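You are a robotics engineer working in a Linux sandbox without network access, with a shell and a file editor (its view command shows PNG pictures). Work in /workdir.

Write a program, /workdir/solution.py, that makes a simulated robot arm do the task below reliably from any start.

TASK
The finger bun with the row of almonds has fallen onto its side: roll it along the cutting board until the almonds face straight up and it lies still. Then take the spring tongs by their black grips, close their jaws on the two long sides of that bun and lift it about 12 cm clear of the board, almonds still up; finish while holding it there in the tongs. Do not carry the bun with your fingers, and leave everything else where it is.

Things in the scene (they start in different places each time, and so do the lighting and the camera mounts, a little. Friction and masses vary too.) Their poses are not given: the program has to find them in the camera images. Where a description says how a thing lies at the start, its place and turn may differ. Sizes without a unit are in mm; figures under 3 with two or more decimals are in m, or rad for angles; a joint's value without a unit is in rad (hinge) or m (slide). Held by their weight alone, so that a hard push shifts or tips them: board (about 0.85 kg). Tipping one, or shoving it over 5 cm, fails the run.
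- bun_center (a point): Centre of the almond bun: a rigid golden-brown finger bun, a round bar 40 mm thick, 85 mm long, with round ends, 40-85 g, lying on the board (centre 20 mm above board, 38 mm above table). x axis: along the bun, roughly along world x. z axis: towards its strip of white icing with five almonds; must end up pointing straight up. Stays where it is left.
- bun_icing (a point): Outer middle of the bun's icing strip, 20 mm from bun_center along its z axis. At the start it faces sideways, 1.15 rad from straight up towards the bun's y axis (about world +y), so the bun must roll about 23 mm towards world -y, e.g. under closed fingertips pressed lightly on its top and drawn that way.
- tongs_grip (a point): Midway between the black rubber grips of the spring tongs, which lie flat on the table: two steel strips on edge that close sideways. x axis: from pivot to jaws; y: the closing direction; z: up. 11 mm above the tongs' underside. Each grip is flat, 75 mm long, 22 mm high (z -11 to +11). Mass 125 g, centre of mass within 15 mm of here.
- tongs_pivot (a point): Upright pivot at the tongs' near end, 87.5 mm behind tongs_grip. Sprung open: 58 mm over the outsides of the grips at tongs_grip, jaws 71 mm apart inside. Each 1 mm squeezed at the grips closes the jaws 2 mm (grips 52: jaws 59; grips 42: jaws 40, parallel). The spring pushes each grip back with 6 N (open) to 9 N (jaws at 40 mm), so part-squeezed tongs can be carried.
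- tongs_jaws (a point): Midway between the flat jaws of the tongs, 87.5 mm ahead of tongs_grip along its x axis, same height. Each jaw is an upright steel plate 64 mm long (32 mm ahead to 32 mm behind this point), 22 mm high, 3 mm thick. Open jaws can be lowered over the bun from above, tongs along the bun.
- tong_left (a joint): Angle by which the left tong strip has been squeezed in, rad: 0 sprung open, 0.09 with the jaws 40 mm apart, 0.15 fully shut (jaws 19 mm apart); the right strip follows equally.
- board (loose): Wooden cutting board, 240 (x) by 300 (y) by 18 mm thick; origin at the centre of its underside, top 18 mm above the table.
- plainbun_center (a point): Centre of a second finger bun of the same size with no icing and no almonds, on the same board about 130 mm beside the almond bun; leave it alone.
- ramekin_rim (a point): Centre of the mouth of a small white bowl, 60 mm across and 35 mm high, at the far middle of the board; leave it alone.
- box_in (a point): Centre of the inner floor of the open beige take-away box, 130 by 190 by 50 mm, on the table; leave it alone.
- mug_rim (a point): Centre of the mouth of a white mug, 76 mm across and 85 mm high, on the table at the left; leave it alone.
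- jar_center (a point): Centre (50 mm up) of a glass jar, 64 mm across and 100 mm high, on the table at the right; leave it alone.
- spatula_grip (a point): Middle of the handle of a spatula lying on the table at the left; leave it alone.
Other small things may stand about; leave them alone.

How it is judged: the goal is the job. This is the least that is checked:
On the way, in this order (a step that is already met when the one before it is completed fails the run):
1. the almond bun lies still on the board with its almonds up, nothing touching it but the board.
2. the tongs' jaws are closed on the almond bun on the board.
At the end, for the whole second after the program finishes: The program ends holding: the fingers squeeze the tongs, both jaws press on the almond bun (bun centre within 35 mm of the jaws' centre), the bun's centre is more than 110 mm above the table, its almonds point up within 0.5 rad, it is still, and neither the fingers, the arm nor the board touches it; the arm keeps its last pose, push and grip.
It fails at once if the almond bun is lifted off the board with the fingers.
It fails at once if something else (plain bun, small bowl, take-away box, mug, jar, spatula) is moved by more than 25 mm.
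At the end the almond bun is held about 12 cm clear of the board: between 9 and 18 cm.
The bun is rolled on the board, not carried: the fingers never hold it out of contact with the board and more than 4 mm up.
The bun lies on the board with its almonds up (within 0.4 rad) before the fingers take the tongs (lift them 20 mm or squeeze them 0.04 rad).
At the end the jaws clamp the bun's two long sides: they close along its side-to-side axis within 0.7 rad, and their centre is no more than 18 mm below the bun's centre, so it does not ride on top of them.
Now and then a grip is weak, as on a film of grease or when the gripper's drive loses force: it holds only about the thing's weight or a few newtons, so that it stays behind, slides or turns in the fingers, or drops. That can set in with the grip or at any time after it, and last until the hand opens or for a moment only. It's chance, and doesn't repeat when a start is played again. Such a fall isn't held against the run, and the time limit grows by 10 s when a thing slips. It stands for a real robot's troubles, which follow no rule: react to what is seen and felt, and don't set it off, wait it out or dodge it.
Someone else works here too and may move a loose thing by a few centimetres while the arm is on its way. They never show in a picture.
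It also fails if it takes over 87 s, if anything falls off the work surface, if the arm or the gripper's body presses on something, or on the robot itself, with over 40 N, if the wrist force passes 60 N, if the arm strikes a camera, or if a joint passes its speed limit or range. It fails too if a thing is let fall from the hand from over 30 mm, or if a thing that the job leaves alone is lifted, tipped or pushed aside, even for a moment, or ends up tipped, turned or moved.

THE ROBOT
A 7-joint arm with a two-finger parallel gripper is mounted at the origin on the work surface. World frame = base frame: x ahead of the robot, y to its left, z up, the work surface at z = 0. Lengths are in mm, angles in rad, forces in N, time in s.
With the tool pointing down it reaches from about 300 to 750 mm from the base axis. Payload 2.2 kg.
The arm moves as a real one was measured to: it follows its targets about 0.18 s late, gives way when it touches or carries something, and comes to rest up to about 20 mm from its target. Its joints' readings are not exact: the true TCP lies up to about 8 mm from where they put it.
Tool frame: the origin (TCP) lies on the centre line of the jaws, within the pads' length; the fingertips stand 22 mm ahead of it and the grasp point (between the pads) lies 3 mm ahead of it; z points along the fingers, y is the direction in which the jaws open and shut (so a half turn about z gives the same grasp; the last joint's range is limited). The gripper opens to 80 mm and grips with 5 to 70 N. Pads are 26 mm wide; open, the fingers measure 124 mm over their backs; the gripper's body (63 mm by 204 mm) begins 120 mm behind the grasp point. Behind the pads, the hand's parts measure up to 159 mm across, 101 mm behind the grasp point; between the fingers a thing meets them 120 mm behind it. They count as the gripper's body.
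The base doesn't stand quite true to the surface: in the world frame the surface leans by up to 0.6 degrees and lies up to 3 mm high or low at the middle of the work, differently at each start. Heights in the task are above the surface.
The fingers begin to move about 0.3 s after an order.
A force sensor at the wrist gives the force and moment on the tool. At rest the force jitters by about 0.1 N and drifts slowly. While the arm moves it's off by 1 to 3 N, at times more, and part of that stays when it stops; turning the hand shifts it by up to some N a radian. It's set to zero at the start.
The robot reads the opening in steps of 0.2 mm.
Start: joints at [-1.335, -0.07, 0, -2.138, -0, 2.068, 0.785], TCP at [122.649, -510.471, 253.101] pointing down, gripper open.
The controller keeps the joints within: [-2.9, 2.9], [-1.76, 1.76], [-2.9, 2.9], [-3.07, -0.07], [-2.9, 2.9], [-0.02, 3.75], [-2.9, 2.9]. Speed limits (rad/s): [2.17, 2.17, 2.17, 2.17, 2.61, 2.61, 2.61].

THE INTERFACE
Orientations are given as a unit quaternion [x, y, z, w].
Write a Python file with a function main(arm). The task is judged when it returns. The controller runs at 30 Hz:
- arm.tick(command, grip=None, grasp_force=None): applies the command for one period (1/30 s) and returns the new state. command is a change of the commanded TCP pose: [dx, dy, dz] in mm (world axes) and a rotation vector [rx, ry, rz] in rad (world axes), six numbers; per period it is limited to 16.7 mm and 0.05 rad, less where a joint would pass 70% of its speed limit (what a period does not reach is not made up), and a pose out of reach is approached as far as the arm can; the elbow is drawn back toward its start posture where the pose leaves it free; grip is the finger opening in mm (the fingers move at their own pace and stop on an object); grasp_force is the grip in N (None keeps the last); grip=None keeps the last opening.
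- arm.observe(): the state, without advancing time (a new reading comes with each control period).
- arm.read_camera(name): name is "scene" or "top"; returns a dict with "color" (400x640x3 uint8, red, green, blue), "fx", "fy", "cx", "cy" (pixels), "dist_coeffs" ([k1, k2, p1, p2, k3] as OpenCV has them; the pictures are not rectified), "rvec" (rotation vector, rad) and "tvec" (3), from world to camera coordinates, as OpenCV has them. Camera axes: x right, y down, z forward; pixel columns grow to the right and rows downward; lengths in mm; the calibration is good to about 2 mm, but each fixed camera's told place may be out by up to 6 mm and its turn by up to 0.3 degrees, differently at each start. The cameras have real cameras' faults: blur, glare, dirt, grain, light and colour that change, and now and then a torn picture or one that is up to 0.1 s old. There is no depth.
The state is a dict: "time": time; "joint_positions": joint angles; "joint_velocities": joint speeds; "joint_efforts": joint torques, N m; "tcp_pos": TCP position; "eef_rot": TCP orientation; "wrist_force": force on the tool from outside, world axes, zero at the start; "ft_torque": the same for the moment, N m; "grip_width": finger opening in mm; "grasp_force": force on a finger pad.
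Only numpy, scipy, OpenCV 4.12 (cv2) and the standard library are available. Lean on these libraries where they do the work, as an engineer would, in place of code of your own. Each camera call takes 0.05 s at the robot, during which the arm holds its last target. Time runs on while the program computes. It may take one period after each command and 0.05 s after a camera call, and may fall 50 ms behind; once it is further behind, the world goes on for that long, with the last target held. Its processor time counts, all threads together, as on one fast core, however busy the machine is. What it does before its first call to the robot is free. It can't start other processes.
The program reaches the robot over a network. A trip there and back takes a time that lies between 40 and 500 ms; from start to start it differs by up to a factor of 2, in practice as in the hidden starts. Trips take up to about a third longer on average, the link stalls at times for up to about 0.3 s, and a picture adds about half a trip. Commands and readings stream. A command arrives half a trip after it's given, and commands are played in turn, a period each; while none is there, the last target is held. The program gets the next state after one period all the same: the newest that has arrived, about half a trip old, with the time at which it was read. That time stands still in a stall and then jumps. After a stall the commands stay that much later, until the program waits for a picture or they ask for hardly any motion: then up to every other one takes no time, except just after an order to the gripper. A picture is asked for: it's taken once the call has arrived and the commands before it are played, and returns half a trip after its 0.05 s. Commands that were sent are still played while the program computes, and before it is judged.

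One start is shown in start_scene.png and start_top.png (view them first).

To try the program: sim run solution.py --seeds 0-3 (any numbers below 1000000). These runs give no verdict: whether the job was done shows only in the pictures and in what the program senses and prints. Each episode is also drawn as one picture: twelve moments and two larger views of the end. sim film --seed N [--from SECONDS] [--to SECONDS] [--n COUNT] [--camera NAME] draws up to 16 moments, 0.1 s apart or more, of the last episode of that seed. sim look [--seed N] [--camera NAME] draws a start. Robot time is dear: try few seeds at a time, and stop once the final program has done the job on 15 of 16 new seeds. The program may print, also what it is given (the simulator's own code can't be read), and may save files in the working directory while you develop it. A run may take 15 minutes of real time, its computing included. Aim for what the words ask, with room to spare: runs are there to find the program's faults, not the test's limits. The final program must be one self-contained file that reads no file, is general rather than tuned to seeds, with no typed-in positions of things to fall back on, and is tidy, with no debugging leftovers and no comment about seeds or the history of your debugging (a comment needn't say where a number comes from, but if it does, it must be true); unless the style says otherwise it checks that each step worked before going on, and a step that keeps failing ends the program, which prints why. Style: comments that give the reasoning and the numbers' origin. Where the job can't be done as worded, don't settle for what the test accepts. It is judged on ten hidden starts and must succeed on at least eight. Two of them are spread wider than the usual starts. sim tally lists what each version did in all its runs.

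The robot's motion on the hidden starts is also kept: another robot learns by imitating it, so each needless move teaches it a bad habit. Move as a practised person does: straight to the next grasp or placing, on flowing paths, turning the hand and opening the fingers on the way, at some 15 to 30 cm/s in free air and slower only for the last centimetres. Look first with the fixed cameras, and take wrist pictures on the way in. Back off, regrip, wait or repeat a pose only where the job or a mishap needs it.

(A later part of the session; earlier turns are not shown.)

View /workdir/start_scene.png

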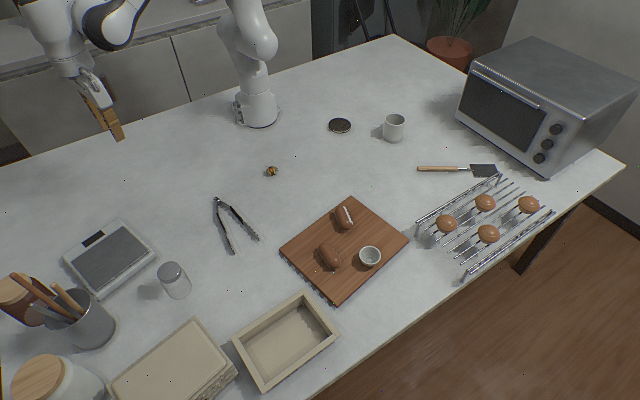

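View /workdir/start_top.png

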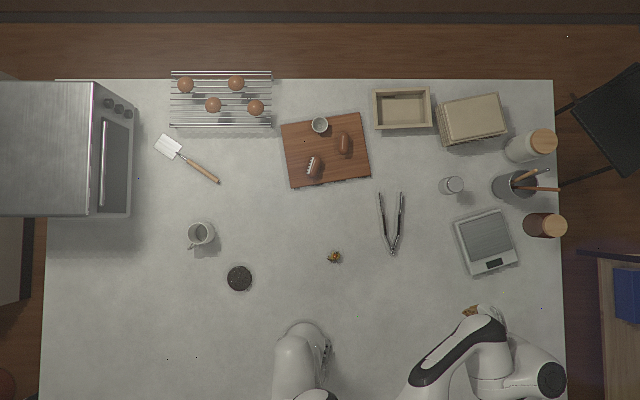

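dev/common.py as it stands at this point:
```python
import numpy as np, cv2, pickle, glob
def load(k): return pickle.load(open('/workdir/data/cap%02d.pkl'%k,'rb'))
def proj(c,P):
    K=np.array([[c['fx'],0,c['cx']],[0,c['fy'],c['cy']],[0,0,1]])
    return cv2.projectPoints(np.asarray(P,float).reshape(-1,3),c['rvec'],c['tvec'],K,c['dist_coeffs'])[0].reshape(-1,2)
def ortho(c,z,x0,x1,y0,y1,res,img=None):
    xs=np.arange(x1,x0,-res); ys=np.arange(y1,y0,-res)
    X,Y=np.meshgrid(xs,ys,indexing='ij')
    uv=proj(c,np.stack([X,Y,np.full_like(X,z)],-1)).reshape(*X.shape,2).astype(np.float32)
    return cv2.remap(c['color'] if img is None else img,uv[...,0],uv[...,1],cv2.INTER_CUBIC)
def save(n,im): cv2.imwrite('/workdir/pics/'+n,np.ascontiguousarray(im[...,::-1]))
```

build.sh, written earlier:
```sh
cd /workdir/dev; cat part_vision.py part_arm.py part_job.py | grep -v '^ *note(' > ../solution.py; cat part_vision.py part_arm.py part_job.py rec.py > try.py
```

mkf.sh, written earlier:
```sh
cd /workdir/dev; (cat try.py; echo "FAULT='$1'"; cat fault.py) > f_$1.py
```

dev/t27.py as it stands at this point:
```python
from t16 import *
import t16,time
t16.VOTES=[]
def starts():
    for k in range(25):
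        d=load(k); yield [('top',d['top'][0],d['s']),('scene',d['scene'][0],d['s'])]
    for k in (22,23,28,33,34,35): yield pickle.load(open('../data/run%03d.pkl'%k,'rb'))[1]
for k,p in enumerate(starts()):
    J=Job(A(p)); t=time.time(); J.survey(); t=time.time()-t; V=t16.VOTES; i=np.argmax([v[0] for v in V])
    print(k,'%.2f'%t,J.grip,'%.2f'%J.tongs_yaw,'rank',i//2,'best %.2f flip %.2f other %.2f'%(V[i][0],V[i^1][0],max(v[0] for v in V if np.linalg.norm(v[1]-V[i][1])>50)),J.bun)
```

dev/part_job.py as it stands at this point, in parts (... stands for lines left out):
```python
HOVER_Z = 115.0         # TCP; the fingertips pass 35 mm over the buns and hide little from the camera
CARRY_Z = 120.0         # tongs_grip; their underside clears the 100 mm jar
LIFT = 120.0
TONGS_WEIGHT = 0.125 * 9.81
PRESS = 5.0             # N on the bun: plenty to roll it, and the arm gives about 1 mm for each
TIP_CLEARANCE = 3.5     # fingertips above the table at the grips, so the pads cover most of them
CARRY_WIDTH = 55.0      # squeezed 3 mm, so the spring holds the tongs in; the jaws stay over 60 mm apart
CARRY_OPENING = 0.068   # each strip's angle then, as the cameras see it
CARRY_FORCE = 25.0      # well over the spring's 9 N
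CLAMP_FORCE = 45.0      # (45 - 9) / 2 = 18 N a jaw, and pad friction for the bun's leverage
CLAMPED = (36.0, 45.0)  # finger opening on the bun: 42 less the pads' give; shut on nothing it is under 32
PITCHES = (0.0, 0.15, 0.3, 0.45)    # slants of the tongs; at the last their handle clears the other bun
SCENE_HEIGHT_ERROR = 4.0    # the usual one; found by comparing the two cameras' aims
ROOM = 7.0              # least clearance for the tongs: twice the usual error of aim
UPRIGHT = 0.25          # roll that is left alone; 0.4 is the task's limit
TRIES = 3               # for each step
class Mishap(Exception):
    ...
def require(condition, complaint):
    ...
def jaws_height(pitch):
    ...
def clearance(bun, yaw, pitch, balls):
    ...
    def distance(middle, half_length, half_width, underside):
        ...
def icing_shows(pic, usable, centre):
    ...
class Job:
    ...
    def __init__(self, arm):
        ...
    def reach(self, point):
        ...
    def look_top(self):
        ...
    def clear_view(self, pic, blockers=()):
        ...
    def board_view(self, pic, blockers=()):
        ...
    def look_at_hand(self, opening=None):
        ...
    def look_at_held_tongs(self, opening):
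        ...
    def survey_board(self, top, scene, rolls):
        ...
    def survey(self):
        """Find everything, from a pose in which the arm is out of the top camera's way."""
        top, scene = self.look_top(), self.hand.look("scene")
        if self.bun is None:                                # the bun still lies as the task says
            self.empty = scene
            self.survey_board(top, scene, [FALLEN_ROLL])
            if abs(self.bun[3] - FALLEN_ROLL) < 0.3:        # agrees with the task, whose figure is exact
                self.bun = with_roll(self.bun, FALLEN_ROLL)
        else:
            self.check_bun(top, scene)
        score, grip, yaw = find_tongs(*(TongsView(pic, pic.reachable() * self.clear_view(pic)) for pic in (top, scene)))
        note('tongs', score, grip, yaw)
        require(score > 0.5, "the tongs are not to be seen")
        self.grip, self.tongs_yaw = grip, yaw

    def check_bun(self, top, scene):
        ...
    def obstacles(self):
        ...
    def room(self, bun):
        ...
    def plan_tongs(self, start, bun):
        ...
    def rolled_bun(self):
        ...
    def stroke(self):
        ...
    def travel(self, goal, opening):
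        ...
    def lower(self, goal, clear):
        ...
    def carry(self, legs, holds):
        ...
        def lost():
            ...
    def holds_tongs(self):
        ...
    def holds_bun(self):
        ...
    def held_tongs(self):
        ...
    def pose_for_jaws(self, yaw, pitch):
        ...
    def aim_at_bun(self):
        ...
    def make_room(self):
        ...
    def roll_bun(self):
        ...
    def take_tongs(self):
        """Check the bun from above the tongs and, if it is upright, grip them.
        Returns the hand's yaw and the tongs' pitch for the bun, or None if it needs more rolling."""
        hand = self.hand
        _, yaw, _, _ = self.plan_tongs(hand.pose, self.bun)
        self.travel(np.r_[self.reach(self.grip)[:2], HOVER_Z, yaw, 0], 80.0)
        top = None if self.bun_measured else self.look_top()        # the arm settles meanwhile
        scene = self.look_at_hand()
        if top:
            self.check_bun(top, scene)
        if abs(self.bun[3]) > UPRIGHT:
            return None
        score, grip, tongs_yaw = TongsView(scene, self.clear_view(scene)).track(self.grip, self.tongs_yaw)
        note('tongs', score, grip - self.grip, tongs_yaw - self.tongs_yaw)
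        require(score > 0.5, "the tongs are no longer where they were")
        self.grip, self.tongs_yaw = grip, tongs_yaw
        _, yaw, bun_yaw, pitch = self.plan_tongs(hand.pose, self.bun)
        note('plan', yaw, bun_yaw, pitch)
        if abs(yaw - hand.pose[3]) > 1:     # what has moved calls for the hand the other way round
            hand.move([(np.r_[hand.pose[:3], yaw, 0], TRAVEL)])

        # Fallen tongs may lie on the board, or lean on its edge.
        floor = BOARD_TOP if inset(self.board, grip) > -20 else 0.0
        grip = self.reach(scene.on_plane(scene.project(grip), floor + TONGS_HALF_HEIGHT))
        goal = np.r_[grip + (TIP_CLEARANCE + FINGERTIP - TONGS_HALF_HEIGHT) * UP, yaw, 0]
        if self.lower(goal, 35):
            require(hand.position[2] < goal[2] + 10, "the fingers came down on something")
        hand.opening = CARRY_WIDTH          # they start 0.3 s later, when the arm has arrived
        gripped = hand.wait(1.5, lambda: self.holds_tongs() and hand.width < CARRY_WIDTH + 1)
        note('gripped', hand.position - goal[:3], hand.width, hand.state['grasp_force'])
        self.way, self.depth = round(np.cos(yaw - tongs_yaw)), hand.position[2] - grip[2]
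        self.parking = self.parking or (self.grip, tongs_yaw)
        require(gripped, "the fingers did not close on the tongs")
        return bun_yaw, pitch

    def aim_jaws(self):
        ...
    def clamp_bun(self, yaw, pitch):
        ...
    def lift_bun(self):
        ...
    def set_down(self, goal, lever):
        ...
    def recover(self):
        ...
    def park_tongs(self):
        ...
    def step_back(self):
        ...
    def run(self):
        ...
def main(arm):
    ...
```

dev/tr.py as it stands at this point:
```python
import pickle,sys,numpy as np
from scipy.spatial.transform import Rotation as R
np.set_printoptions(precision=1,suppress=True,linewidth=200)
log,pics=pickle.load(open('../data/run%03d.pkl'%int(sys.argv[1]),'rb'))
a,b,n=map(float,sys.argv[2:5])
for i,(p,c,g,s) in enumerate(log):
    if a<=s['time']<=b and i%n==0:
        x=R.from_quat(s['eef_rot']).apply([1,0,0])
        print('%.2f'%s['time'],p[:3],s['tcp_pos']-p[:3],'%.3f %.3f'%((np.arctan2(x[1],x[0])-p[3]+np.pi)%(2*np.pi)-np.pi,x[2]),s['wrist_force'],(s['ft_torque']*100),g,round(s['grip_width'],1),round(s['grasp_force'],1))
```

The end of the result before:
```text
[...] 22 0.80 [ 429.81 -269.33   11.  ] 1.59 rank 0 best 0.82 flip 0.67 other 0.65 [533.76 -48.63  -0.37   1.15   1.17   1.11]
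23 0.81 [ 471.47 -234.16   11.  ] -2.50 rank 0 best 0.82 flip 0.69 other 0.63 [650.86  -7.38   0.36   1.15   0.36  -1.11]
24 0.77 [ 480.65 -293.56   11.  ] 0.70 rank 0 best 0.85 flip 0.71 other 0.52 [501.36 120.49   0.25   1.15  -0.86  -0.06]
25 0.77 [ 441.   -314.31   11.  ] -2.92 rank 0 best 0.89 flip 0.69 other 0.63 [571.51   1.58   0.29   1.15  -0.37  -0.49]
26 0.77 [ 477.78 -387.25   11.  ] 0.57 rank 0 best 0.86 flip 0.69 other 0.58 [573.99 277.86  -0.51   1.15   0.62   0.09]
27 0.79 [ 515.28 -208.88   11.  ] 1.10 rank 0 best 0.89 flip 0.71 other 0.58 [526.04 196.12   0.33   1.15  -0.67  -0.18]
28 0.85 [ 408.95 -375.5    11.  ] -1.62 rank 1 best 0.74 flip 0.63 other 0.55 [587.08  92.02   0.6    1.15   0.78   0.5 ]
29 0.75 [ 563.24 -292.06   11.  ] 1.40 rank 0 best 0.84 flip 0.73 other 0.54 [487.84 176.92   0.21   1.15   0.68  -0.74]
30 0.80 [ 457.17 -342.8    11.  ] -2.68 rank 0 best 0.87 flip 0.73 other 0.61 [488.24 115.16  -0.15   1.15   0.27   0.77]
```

```bash
cd /workdir/dev; sed -i 's/v\[1\]-V\[i\]\[1\])>50/v[1]-V[i][1])>130/' t27.py; python3 t27.py | awk '{for(i=1;i<=NF;i++) if($i=="other") printf "%s ",$(i+1)}'; echo; sed -i '/VOTES/d' part_vision.py; sed -i 's/require(score > 0.5, "the tongs are/require(score > 0.62, "the tongs are/' part_job.py; sh build.sh; for f in drop dropall; do sh mkf.sh $f; done; cd ..; sim run dev/f_drop.py --seeds 22; sim run dev/f_dropall.py --seeds 25
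```

```text
0.71 0.64 0.63 0.57 0.59 0.64 0.66 0.61 0.54 0.65 0.70 0.52 0.57 0.70 0.53 0.62 0.52 0.57 0.62 0.50 0.62 0.68 0.65 0.63 0.52 0.63 0.58 0.58 0.55 0.54 0.61 
seed 22: ran (85.09 s, 5.71 s of it while the program computed)
  peaks (forces smoothed over 0.04 s; joint_speed as a share of its limit): {'wrist_N': 6.64, 'joint_speed': 0.7}
  printed:
    0.0 survey 0.68 [586.72  92.54   0.6    1.07   0.78   0.5 ] [602.63 -13.31  -0.24] [-2.04  3.34  0.  ]
    0.0 tongs 0.92 [ 408.95 -375.5    11.  ] -1.62
    0.0 room 13.84 25.60
    5.0 fingers 0.96 [-4.41 -1.23  2.66]
    5.0 follow 0.99 [ 0.06 -0.02 -0.    0.    0.    0.  ]
    6.8 touch [ 1.04 -1.11  0.92]
    8.5 rolled [ 0.98 -0.33  0.2 ]
    11.6 fingers 0.96 [-2.32  7.19  5.11]
    11.6 check 0.92 [ 4.55 -2.76 -0.01  0.    0.    0.  ]
    11.6 fit [ 4.44 -2.45  0.   -0.   -0.04 -0.09]
    11.6 tongs 0.92 [-0.14 -0.53  0.  ] -0.00
    11.6 plan -1.62 0.60 0.45
    14.0 gripped [1.69 0.08 0.22] 55.42 6.14
    FAULT drop 15.7
    16.3 s: the tongs slipped from the fingers
    22.1 fingers 0.99 [0.21 7.96 3.61]
    22.1 check 0.96 [ 0.18 -0.16 -0.01  0.    0.    0.  ]
    22.1 fit [ 0.    0.13 -0.   -0.    0.   -0.01]
    22.1 tongs 0.13 [-48.98 -51.57   0.  ] -0.63
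    22.3 s: the tongs are no longer where they were
    24.2 check 0.96 [ 0.14 -0.18 -0.01  0.    0.    0.  ]
    24.2 fit [-0.02  0.03 -0.   -0.   -0.03 -0.01]
    24.2 tongs 0.77 [446.87 -35.74  11.  ] 5.49
    27.6 fingers 0.96 [-2.98  3.01  3.61]
    27.6 tongs 0.76 [ 0.26 -0.28  0.  ] 0.01
    27.6 plan -0.79 0.60 0.45
    30.1 gripped [1.82 0.35 1.64] 55.73 6.58
    32.6 fingers 0.79 [-2.33  4.43  3.81]
    32.6 dip 0.00 0.50 0.50
    32.6 bun 0.97 [ 0.28 -0.22 -0.01  0.    0.    0.  ]
    32.6 aim 0.03 -8.21 0.00 10.08 ray 0.84 table 0.92
    35.2 clamped [-0.06  0.08 -0.56] 39.72 43.29
    35.9 s: the bun slipped from the jaws
    42.3 fingers 0.92 [-2.05  7.78  5.19]
    42.3 check 0.24 [ 6.75 12.17 -0.2   0.    0.    0.  ]
    42.3 survey 0.54 [524.07 -66.72  -1.58  -1.56  -0.69   0.82] [699.1   10.2   -0.57] [-2.07  3.17  0.  ]
    42.3 room 33.48 28.93
    45.9 fingers 0.98 [-2.21  2.31  2.71]
    45.9 follow 0.71 [ 0.12 -0.28  0.    0.    0.    0.  ]
    48.2 touch [  0.29   1.22 -16.6 ]
    48.2 s: the fingertips did not find the bun's top
    50.3 check 0.33 [-2.58 -0.82 -0.02  0.    0.    0.  ]
    50.3 survey 0.52 [507.28 -68.61  -1.58  -0.19  -0.73  -0.24] [606.45 -48.19  -0.18] [-1.99  3.18  0.  ]
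    50.3 tongs 0.92 [ 405.52 -367.09   11.  ] 1.47
    54.1 fingers 0.90 [-1.68  7.48  4.78]
    54.1 tongs 0.92 [-0.3  -0.23 -0.  ] 0.00
    54.1 plan 1.47 1.56 0.00
    56.5 gripped [2.18 3.08 0.72] 55.58 5.82
    58.8 fingers 0.90 [-3.49  3.65  4.29]
    58.8 dip 0.00 0.69 0.69
    58.8 aim 0.05 0.38 0.61 3.84 ray -0.75 table 0.92
    62.2 clamped [-0.16  1.19  0.37] 30.30 10.84
    62.2 s: the jaws did not close on the bun
    68.4 fingers 0.94 [-1.66  7.88  4.95]
    68.4 check 0.66 [-1.89  7.05  0.2   0.    0.    0.  ]
    68.4 survey 0.51 [521.57 -65.36  -1.56  -1.28  -0.74   0.77] [662.06 -45.76  -0.09] [-2.14  3.2   0.  ]
    68.4 room 35.44 26.47
    72.1 fingers 0.98 [-2.05  1.96  2.44]
    72.1 follow 0.87 [0.06 0.27 0.   0.   0.   0.  ]
    74.3 touch [  0.51   0.85 -15.45]
    74.3 s: the fingertips did not find the bun's top
    76.4 check 0.51 [ 0.31 -5.96 -0.02  0.    0.    0.  ]
    76.4 survey 0.52 [525.15 -69.99  -1.58  -1.58  -0.51   0.57] [699.38  24.78   0.18] [-2.05  3.25  0.  ]
    76.4 tongs 0.92 [ 410.33 -374.06   11.  ] 1.52
    76.4 room 30.13 30.06
    79.5 fingers 0.97 [-2.2   1.77  2.45]
    79.5 follow 0.67 [-0.05  0.33  0.01  0.    0.    0.  ]
    81.6 touch [  0.57   1.1  -16.75]
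    81.6 s: the fingertips did not find the bun's top
    Gave up: the fingertips did not find the bun's top, 3 times.
    run 36
seed 22 drawn, picture: /workdir/pics/film_75_22.png
1 run
seed 25: ran (31.04 s, 3.42 s of it while the program computed)
  peaks (forces smoothed over 0.04 s; joint_speed as a share of its limit): {'wrist_N': 5.02, 'joint_speed': 0.58}
  printed:
    0.0 survey 0.56 [659.11 -74.31   0.11   1.25   0.63  -0.83] [577.2   52.86   0.41] [ 7.58 -3.96  0.  ]
    0.0 tongs 0.85 [ 450.01 -393.54   11.  ] -0.08
    0.0 room 34.92 12.89
    4.8 fingers 0.62 [-0.97 -5.94 -2.07]
    4.8 follow 0.84 [ 0.79  0.   -0.    0.    0.    0.  ]
    5.9 touch [-0.33 -0.74  3.48]
    7.6 rolled [0.73 0.99 0.01]
    10.4 fingers 0.97 [1.35 2.46 0.15]
    10.4 check 0.93 [-1.14 -2.15  0.01  0.    0.    0.  ]
    10.4 fit [-1.17 -1.36  0.01 -0.04  0.09  0.07]
    10.4 tongs 0.84 [-4.23  1.54 -0.  ] -0.01
    10.4 plan -0.08 0.12 0.00
    12.9 gripped [ 0.25 -0.63  0.35] 55.58 5.90
    15.2 fingers 0.89 [-0.51 -0.58  0.11]
    15.2 dip 0.00 0.81 0.81
    15.2 bun 0.94 [-0.07  0.01 -0.    0.    0.    0.  ]
    15.2 aim 0.08 -3.35 0.66 5.11 ray 0.47 table 3.48
    17.7 clamped [ 0.59 -0.58 -0.61] 39.41 45.02
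    FAULT dropall 18.5
    19.0 s: the bun slipped from the jaws
    24.1 fingers 0.97 [0.9  2.28 0.41]
    24.1 check 0.73 [-24.73  -0.29   0.1    0.     0.     0.  ]
    24.1 survey 0.68 [625.57 -99.44   0.22  -0.08   0.4   -0.77] [572.39  55.19   0.43] [ 6.89 -4.4   0.  ]
    24.1 tongs 0.20 [-88.86  21.1   -0.  ] -0.16
    24.5 s: the tongs are no longer where they were
    27.4 check 0.91 [-0.12 -0.3  -0.01  0.    0.    0.  ]
    27.4 fit [-0.12 -0.61 -0.    0.01 -0.06 -0.03]
    27.4 tongs 0.53 [844.93 195.35  11.  ] -1.40
    27.7 s: the tongs are not to be seen
    27.4 check 0.91 [ 0.05  0.13 -0.01  0.    0.    0.  ]
    27.4 fit [ 0.02  0.03 -0.   -0.   -0.04 -0.01]
    27.4 tongs 0.54 [844.99 194.75  11.  ] -1.40
    28.5 s: the tongs are not to be seen
    27.4 check 0.91 [ 0.    0.14 -0.01  0.    0.    0.  ]
    27.4 fit [ 0.01 -0.06  0.    0.    0.    0.  ]
    27.4 tongs 0.54 [844.83 194.68  11.  ] -1.41
    29.3 s: the tongs are not to be seen
    Gave up: the tongs are not to be seen, 3 times.
    run 37
seed 25 drawn, picture: /workdir/pics/film_76_25.png
1 run
```

```bash
cd /workdir/dev; python3 - <<'E'
from common import *
ims=[]
for k,c0,ts in ((36,[560,10,60],(24.2,32.6,42.3,50.3)),(37,[580,-80,40],(15.2,24.1,27.4))):
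  log,p=pickle.load(open('../data/run%03d.pkl'%k,'rb'))
  for t in ts:
   for cam in ('top','scene'):
    n,c,s=min((x for x in p if x[0]==cam),key=lambda x:abs(x[2]['time']-t-.3)); q=proj(c,c0)[0]; w=170
    im=cv2.resize(cv2.getRectSubPix(c['color'],(w,w),tuple(np.round(q)+.5)),(455,455),interpolation=cv2.INTER_CUBIC)
    im=np.uint8(np.clip(im*(230/np.percentile(im,99)),0,255)); cv2.putText(im,'%d %s %.1f'%(k,n,s['time']),(5,20),0,.7,(255,255,0),2); ims.append(im)
ims+=[ims[0]*0]*2
save('a.png',np.vstack([np.hstack(ims[i:i+4]) for i in range(0,len(ims),4)]))
E
python3 tr.py 36 15.5 17 3; python3 tr.py 36 34.6 37 2; python3 tr.py 37 18.3 20.5 3
```

View /workdir/pics/a.png

```text
15.57 [ 461.  -223.1  151.1] [-20.1 -68.2  -5.8] -0.392 -0.101 [-0.9 -1.1 -1.2] [-22.8 -12.8  -0.8] 55.0 55.1 5.8
15.66 [ 467.2 -200.8  153.2] [-21.4 -70.   -7.8] -0.413 -0.123 [ 0.3 -0.3 -1.5] [-22.7 -19.1  -2.6] 55.0 55.1 5.8
15.77 [ 473.4 -178.5  155.4] [-21.8 -65.2  -8.7] -0.404 -0.152 [ 0.   0.4 -1.2] [-24.1 -20.2  -2.2] 55.0 55.1 5.8
15.87 [ 479.6 -156.2  157.5] [-22.1 -63.5  -7.2] -0.405 -0.178 [-0.2  1.5 -0.4] [-23.8 -31.7  -2.9] 55.0 55.1 5.8
15.97 [ 485.8 -134.   159.7] [-22.2 -62.4  -4. ] -0.394 -0.201 [ 0.5 -0.8 -1.9] [-27.4 -33.5  -2.1] 55.0 55.1 5.8
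16.07 [ 492.  -111.7  161.8] [-22.8 -65.2  -2.8] -0.405 -0.221 [-0.1  0.6  0.3] [-27.  -40.6  -1. ] 55.0 55.1 5.8
16.18 [498.2 -89.4 164. ] [-22.1 -64.1  -3. ] -0.394 -0.247 [-0.7 -1.1 -1.2] [-23.6 -48.5  -2.9] 55.0 55.3 5.7
16.27 [504.5 -67.1 166.1] [-22.  -64.4  -4. ] -0.394 -0.272 [ 0.2 -1.7 -0.2] [-14.2 -46.8  -2.7] 55.0 62.2 0.0
16.38 [508.6 -52.3 167.5] [-19.8 -57.1  -3.5] -0.352 -0.296 [ 1.7 -1.   0.4] [ -6.7 -56.7  -3.4] 55.0 67.2 0.0
16.48 [508.4 -52.9 167.5] [-13.4 -34.3  -0.9] -0.229 -0.320 [-0.9 -1.3  0.4] [ -1.5 -56.7  -2. ] 55.0 68.0 0.0
16.57 [507.  -57.8 167. ] [-5.9 -7.3  2. ] -0.127 -0.342 [1.2 1.9 0.7] [ 16.9 -61.7   0.1] 55.0 68.0 0.0
16.66 [503.1 -71.4 165.6] [ 2.3 21.6  4.2] -0.121 -0.353 [ 1.8  2.6 -0.3] [ 38.7 -70.6 -11.8] 55.0 68.0 0.0
16.77 [496.9 -93.1 163.5] [11.1 50.2  5.9] -0.170 -0.358 [1.7 2.2 0.8] [ 37.  -76.6  -6.1] 55.0 68.0 0.0
16.87 [ 489.6 -118.6  161. ] [18.3 69.8  8.1] -0.240 -0.358 [0.8 1.3 0. ] [ 30.8 -58.2 -10.2] 55.0 68.0 0.0
16.97 [ 482.2 -144.4  158.4] [26.8 79.1  8.3] -0.290 -0.344 [ 0.7  0.  -0.9] [ 28.2 -67.4  -6.9] 55.0 66.9 0.0
34.67 [548.4  26.4  99.3] [ 0.3 -0.2  8.7] 0.000 -0.437 [ 0.9 -0.1 -1.1] [ 51.  -81.9  -1.9] 30.0 55.1 6.5
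34.73 [548.4  26.4  99.3] [ 0.3 -0.1  4.6] 0.001 -0.438 [ 1.1 -0.3 -1.6] [ 54.8 -83.1  -1.1] 30.0 55.1 6.5
34.81 [548.4  26.4  99.3] [ 0.1 -0.1  1. ] 0.001 -0.440 [ 1.3 -0.2 -2. ] [ 52.4 -85.1  -1.4] 30.0 55.1 6.5
34.88 [548.4  26.4  99.3] [-0.  -0.1 -0.6] 0.001 -0.441 [ 1.3 -0.3 -2. ] [ 55.3 -85.4  -3.7] 30.0 55.1 6.5
34.94 [548.4  26.4  99.3] [-0.1 -0.  -0.6] -0.000 -0.441 [ 1.2 -0.2 -1.3] [ 50.7 -82.5  -2. ] 30.0 55.1 6.5
35.01 [548.4  26.4  99.3] [-0.  -0.  -0.6] -0.001 -0.441 [ 1.1 -0.  -1.4] [ 53.1 -83.7  -2.5] 30.0 55.1 6.5
35.07 [548.4  26.4  99.3] [-0.1  0.  -0.6] -0.002 -0.441 [ 1.2 -0.3 -1.2] [ 50.1 -83.4  -4.7] 30.0 54.5 6.7
35.14 [548.4  26.4  99.3] [-0.1  0.1 -0.6] -0.003 -0.441 [ 1.1 -0.4 -1.5] [ 51.  -80.   -2.2] 30.0 49.0 8.1
35.21 [548.4  26.4  99.3] [-0.1  0.1 -0.6] -0.004 -0.442 [ 1.4 -0.6 -1.3] [ 43.  -92.   -3.8] 30.0 42.7 13.1
35.27 [548.4  26.4  99.3] [-0.   0.  -0.5] -0.005 -0.441 [ 1.3 -0.3 -0.7] [ 44.  -78.6  -3.8] 30.0 39.4 45.0
35.33 [548.4  26.4  99.5] [ 0.1 -0.1 -0.3] -0.006 -0.441 [ 1.  -0.3 -1. ] [ 52.4 -75.8  -5.2] 30.0 39.2 45.0
35.41 [548.4  26.4 100.5] [ 0.1  0.1 -1. ] -0.007 -0.441 [ 1.1 -0.3 -1.4] [ 51.9 -82.3  -4. ] 30.0 39.2 45.0
35.46 [548.4  26.4 103.3] [ 0.1  0.1 -3.7] -0.008 -0.441 [ 1.1 -0.2 -1.1] [ 52.  -80.8  -2.6] 30.0 39.2 45.0
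35.53 [548.4  26.4 108.6] [ 0.1  0.2 -9. ] -0.009 -0.441 [ 1.2 -0.3 -1.2] [ 53.3 -80.2  -1.5] 30.0 39.2 45.0
35.61 [548.4  26.4 116.5] [  0.1   0.2 -16.8] -0.010 -0.441 [ 0.9 -0.2 -1.4] [ 53.8 -81.8  -3. ] 30.0 39.2 45.0
35.67 [548.4  26.4 126.2] [  0.1   0.3 -26.2] -0.011 -0.440 [ 1.   0.  -1.7] [ 55.2 -80.7  -4.4] 30.0 39.2 45.0
35.73 [548.4  26.4 136.7] [  0.5   0.3 -35.8] -0.012 -0.439 [ 1.   0.1 -1.7] [ 55.7 -78.6  -3.4] 30.0 39.1 44.9
35.80 [548.4  26.4 147.3] [  1.1   0.2 -43.8] -0.014 -0.437 [ 1.5 -0.  -1.4] [ 41.  -93.   -1.1] 30.0 37.4 44.4
35.88 [548.4  26.4 158. ] [  0.7  -0.5 -48.3] -0.017 -0.437 [ 1.1 -0.8 -2.5] [ 50.4 -87.9  -1.5] 30.0 31.9 20.1
35.94 [548.4  26.4 168.7] [ -0.8  -1.  -50.6] -0.021 -0.440 [ 0.  -0.4 -1.8] [ 58.8 -84.5  -3.7] 30.0 30.9 26.1
36.01 [548.4  26.4 168.7] [ -1.3  -1.1 -40. ] -0.025 -0.443 [ 0.2 -1.3 -0.9] [ 52.1 -79.   -3.9] 55.0 30.6 27.3
36.08 [548.4  26.4 168.7] [ -0.8  -0.9 -27.9] -0.027 -0.443 [ 0.7 -1.3 -1.2] [ 47.4 -79.9  -1. ] 55.0 30.6 27.6
36.14 [548.4  26.4 168.7] [  0.   -0.4 -15.4] -0.029 -0.442 [ 1.8 -0.1  0.1] [ 51.3 -79.8  -4.7] 55.0 30.6 27.6
36.20 [548.4  26.4 168.7] [ 0.9  0.1 -5.9] -0.029 -0.440 [ 1.2 -0.3  0.5] [ 47.4 -77.5  -1.2] 55.0 30.6 27.7
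36.27 [548.4  26.4 168.7] [1.6 0.6 1.3] -0.029 -0.436 [ 1.3 -0.6  1. ] [ 47.  -73.8  -1.6] 55.0 30.6 27.7
36.34 [548.4  26.4 168.7] [2.2 0.8 4.8] -0.029 -0.431 [ 0.8 -0.6  0.3] [ 47.6 -75.7  -2.6] 55.0 30.6 27.7
36.40 [548.4  26.4 168.7] [2.3 0.6 5.2] -0.029 -0.431 [ 1.  -0.4 -1.3] [ 48.5 -82.   -2.9] 55.0 33.1 12.4
36.48 [548.4  26.4 168.7] [1.7 0.3 4.6] -0.029 -0.432 [ 1.  -0.6 -1.3] [ 51.6 -81.3  -4.1] 55.0 39.4 10.5
36.54 [548.4  26.4 168.7] [1.2 0.  3.9] -0.029 -0.434 [ 1.1 -0.1 -1. ] [ 52.2 -81.6  -3.2] 55.0 45.7 8.5
36.59 [548.4  26.4 168.7] [ 0.8 -0.1  3.3] -0.029 -0.435 [ 1.3  0.  -0.9] [ 53.1 -82.5  -2.2] 55.0 50.7 7.3
36.67 [548.4  26.4 168.7] [ 0.1 -0.3  2.7] -0.029 -0.437 [ 1.  -0.6 -1.6] [ 53.2 -83.4  -1.9] 55.0 54.3 6.5
36.73 [548.4  26.4 168.7] [-0.1 -0.4  2.5] -0.029 -0.438 [ 1.3 -0.5 -1.1] [ 52.4 -81.7  -4.2] 55.0 54.9 6.4
36.81 [548.2  25.8 168.6] [-0.   0.1  2.5] -0.030 -0.438 [ 1.  -0.5 -0.7] [ 53.2 -80.7  -3.4] 55.0 55.1 6.4
36.88 [547.4  23.3 168.4] [0.7 2.6 2.7] -0.036 -0.438 [ 1.2 -0.3 -0.9] [ 53.5 -82.1  -2.7] 55.0 55.1 6.4
36.93 [545.5  17.4 168. ] [2.7 8.5 3.2] -0.049 -0.438 [ 1.1 -0.6 -0.8] [ 52.4 -81.6  -3.6] 55.0 55.1 6.4
37.00 [542.2   7.5 167.2] [ 5.8 18.4  3.9] -0.072 -0.438 [ 0.9 -0.3 -0.5] [ 55.2 -80.2  -4.4] 55.0 55.1 6.4
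18.31 [ 576.4 -106.3  104.3] [  0.8  -0.8 -43.3] 0.000 0.000 [ 0.7 -0.4 -2. ] [-2.6 11.8  1.9] 30.0 39.4 45.0
18.41 [ 576.4 -106.3  120.3] [ -0.4  -0.7 -50.1] -0.001 -0.002 [-0.  -0.9 -2.5] [-2.  10.2 -0.1] 30.0 39.4 45.0
18.51 [ 576.4 -106.3  136.3] [ -2.   -0.5 -51.7] -0.002 -0.004 [-0.3  0.8 -2. ] [-2.9 13.6 -0.8] 30.0 39.4 45.0
18.61 [ 576.4 -106.3  152. ] [ -3.3  -0.5 -49.8] -0.003 -0.004 [-0.5  0.1 -2.4] [-5.5 17.2 -0.3] 30.0 39.4 45.0
18.71 [ 576.4 -106.3  165.2] [ -3.2  -0.7 -44.4] -0.002 -0.003 [-0.6 -0.7 -2.6] [-5.  16.8 -0.2] 30.0 39.4 45.0
18.80 [ 576.4 -106.3  173.2] [ -2.1  -0.7 -35.9] -0.002 -0.003 [ 0.5 -0.6 -1.1] [-4.7 11.9 -0.3] 30.0 39.4 45.0
18.91 [ 576.4 -106.3  176. ] [ -0.5  -0.5 -21.2] -0.003 -0.002 [ 0.7  0.3 -0.7] [-4.1 12.7 -0.7] 30.0 40.8 12.1
19.01 [ 576.4 -106.3  176.3] [ 0.9 -0.2 -8.4] -0.002 0.000 [ 0.7  0.4 -0.4] [ 0.3  6.1 -0.8] 30.0 48.8 7.0
19.11 [ 576.4 -106.3  176.3] [ 1.5 -0.2 -0.1] -0.002 0.003 [ 0.2 -0.4  0.4] [0.7 4.4 0.2] 55.0 58.6 1.6
19.21 [ 576.2 -106.9  176.2] [2.  0.1 3.1] -0.002 0.006 [-0.1  0.   1.3] [-4.2  7.6 -0.1] 55.0 66.4 0.0
19.31 [ 574.1 -111.6  175.6] [4.1 4.7 3.8] 0.002 0.006 [-0.1 -0.1  0.5] [-1.9  9.6 -1.5] 55.0 67.8 0.0
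19.41 [ 568.3 -124.4  173.9] [ 9.8 17.3  5.5] 0.010 0.006 [-0.3  0.1  0.7] [-0.8  7.   0.3] 55.0 68.0 0.0
19.51 [ 559.1 -145.   171.2] [18.3 36.3  7.9] 0.024 0.005 [-0.   0.3  0.4] [6.4 5.  1.3] 55.0 68.0 0.0
19.61 [ 548.4 -169.1  168. ] [26.3 54.2  9.6] 0.037 0.002 [-0.3  1.2  1.3] [11.7  2.5 -0.4] 55.0 68.0 0.0
19.71 [ 537.5 -193.6  164.7] [31.4 65.2 10.2] 0.046 -0.002 [ 0.8  2.1 -0.2] [14.1 -0.2  0.8] 55.0 64.7 0.0
19.80 [ 526.6 -218.1  161.4] [34.5 70.  10.8] 0.050 -0.002 [0.4 1.3 0.1] [7.1 0.7 0.6] 55.0 57.3 0.0
19.91 [ 515.6 -242.5  158.2] [33.3 65.8 10.8] 0.049 -0.002 [ 2.2  0.4 -0.4] [-0.5  6.7  1.8] 55.0 55.3 0.0
20.01 [ 504.7 -267.   154.9] [31.8 62.9 11. ] 0.048 -0.002 [ 0.4  0.2 -0.6] [-7.2  5.9 -1.1] 55.0 54.9 0.0
20.11 [ 493.8 -291.5  151.7] [30.3 61.4 11.3] 0.047 -0.001 [ 0.7 -1.3  1.1] [-6.6  9.2  0.3] 55.0 54.9 0.0
20.20 [ 482.9 -316.   148.4] [29.8 63.8 12.4] 0.048 -0.001 [-0.1 -0.6  0.7] [-6.   7.7  1.2] 55.0 54.9 0.0
20.31 [ 472.  -340.4  145.1] [27.2 63.5 14. ] 0.047 0.001 [ 0.3 -0.1  0.3] [-3.7  9.1  0.1] 55.0 54.9 0.0
20.41 [ 461.7 -363.5  142.1] [25.2 64.  15.2] 0.046 0.003 [ 0.6 -0.2  1.4] [-7.2  8.6 -2.4] 55.0 54.9 0.0
```

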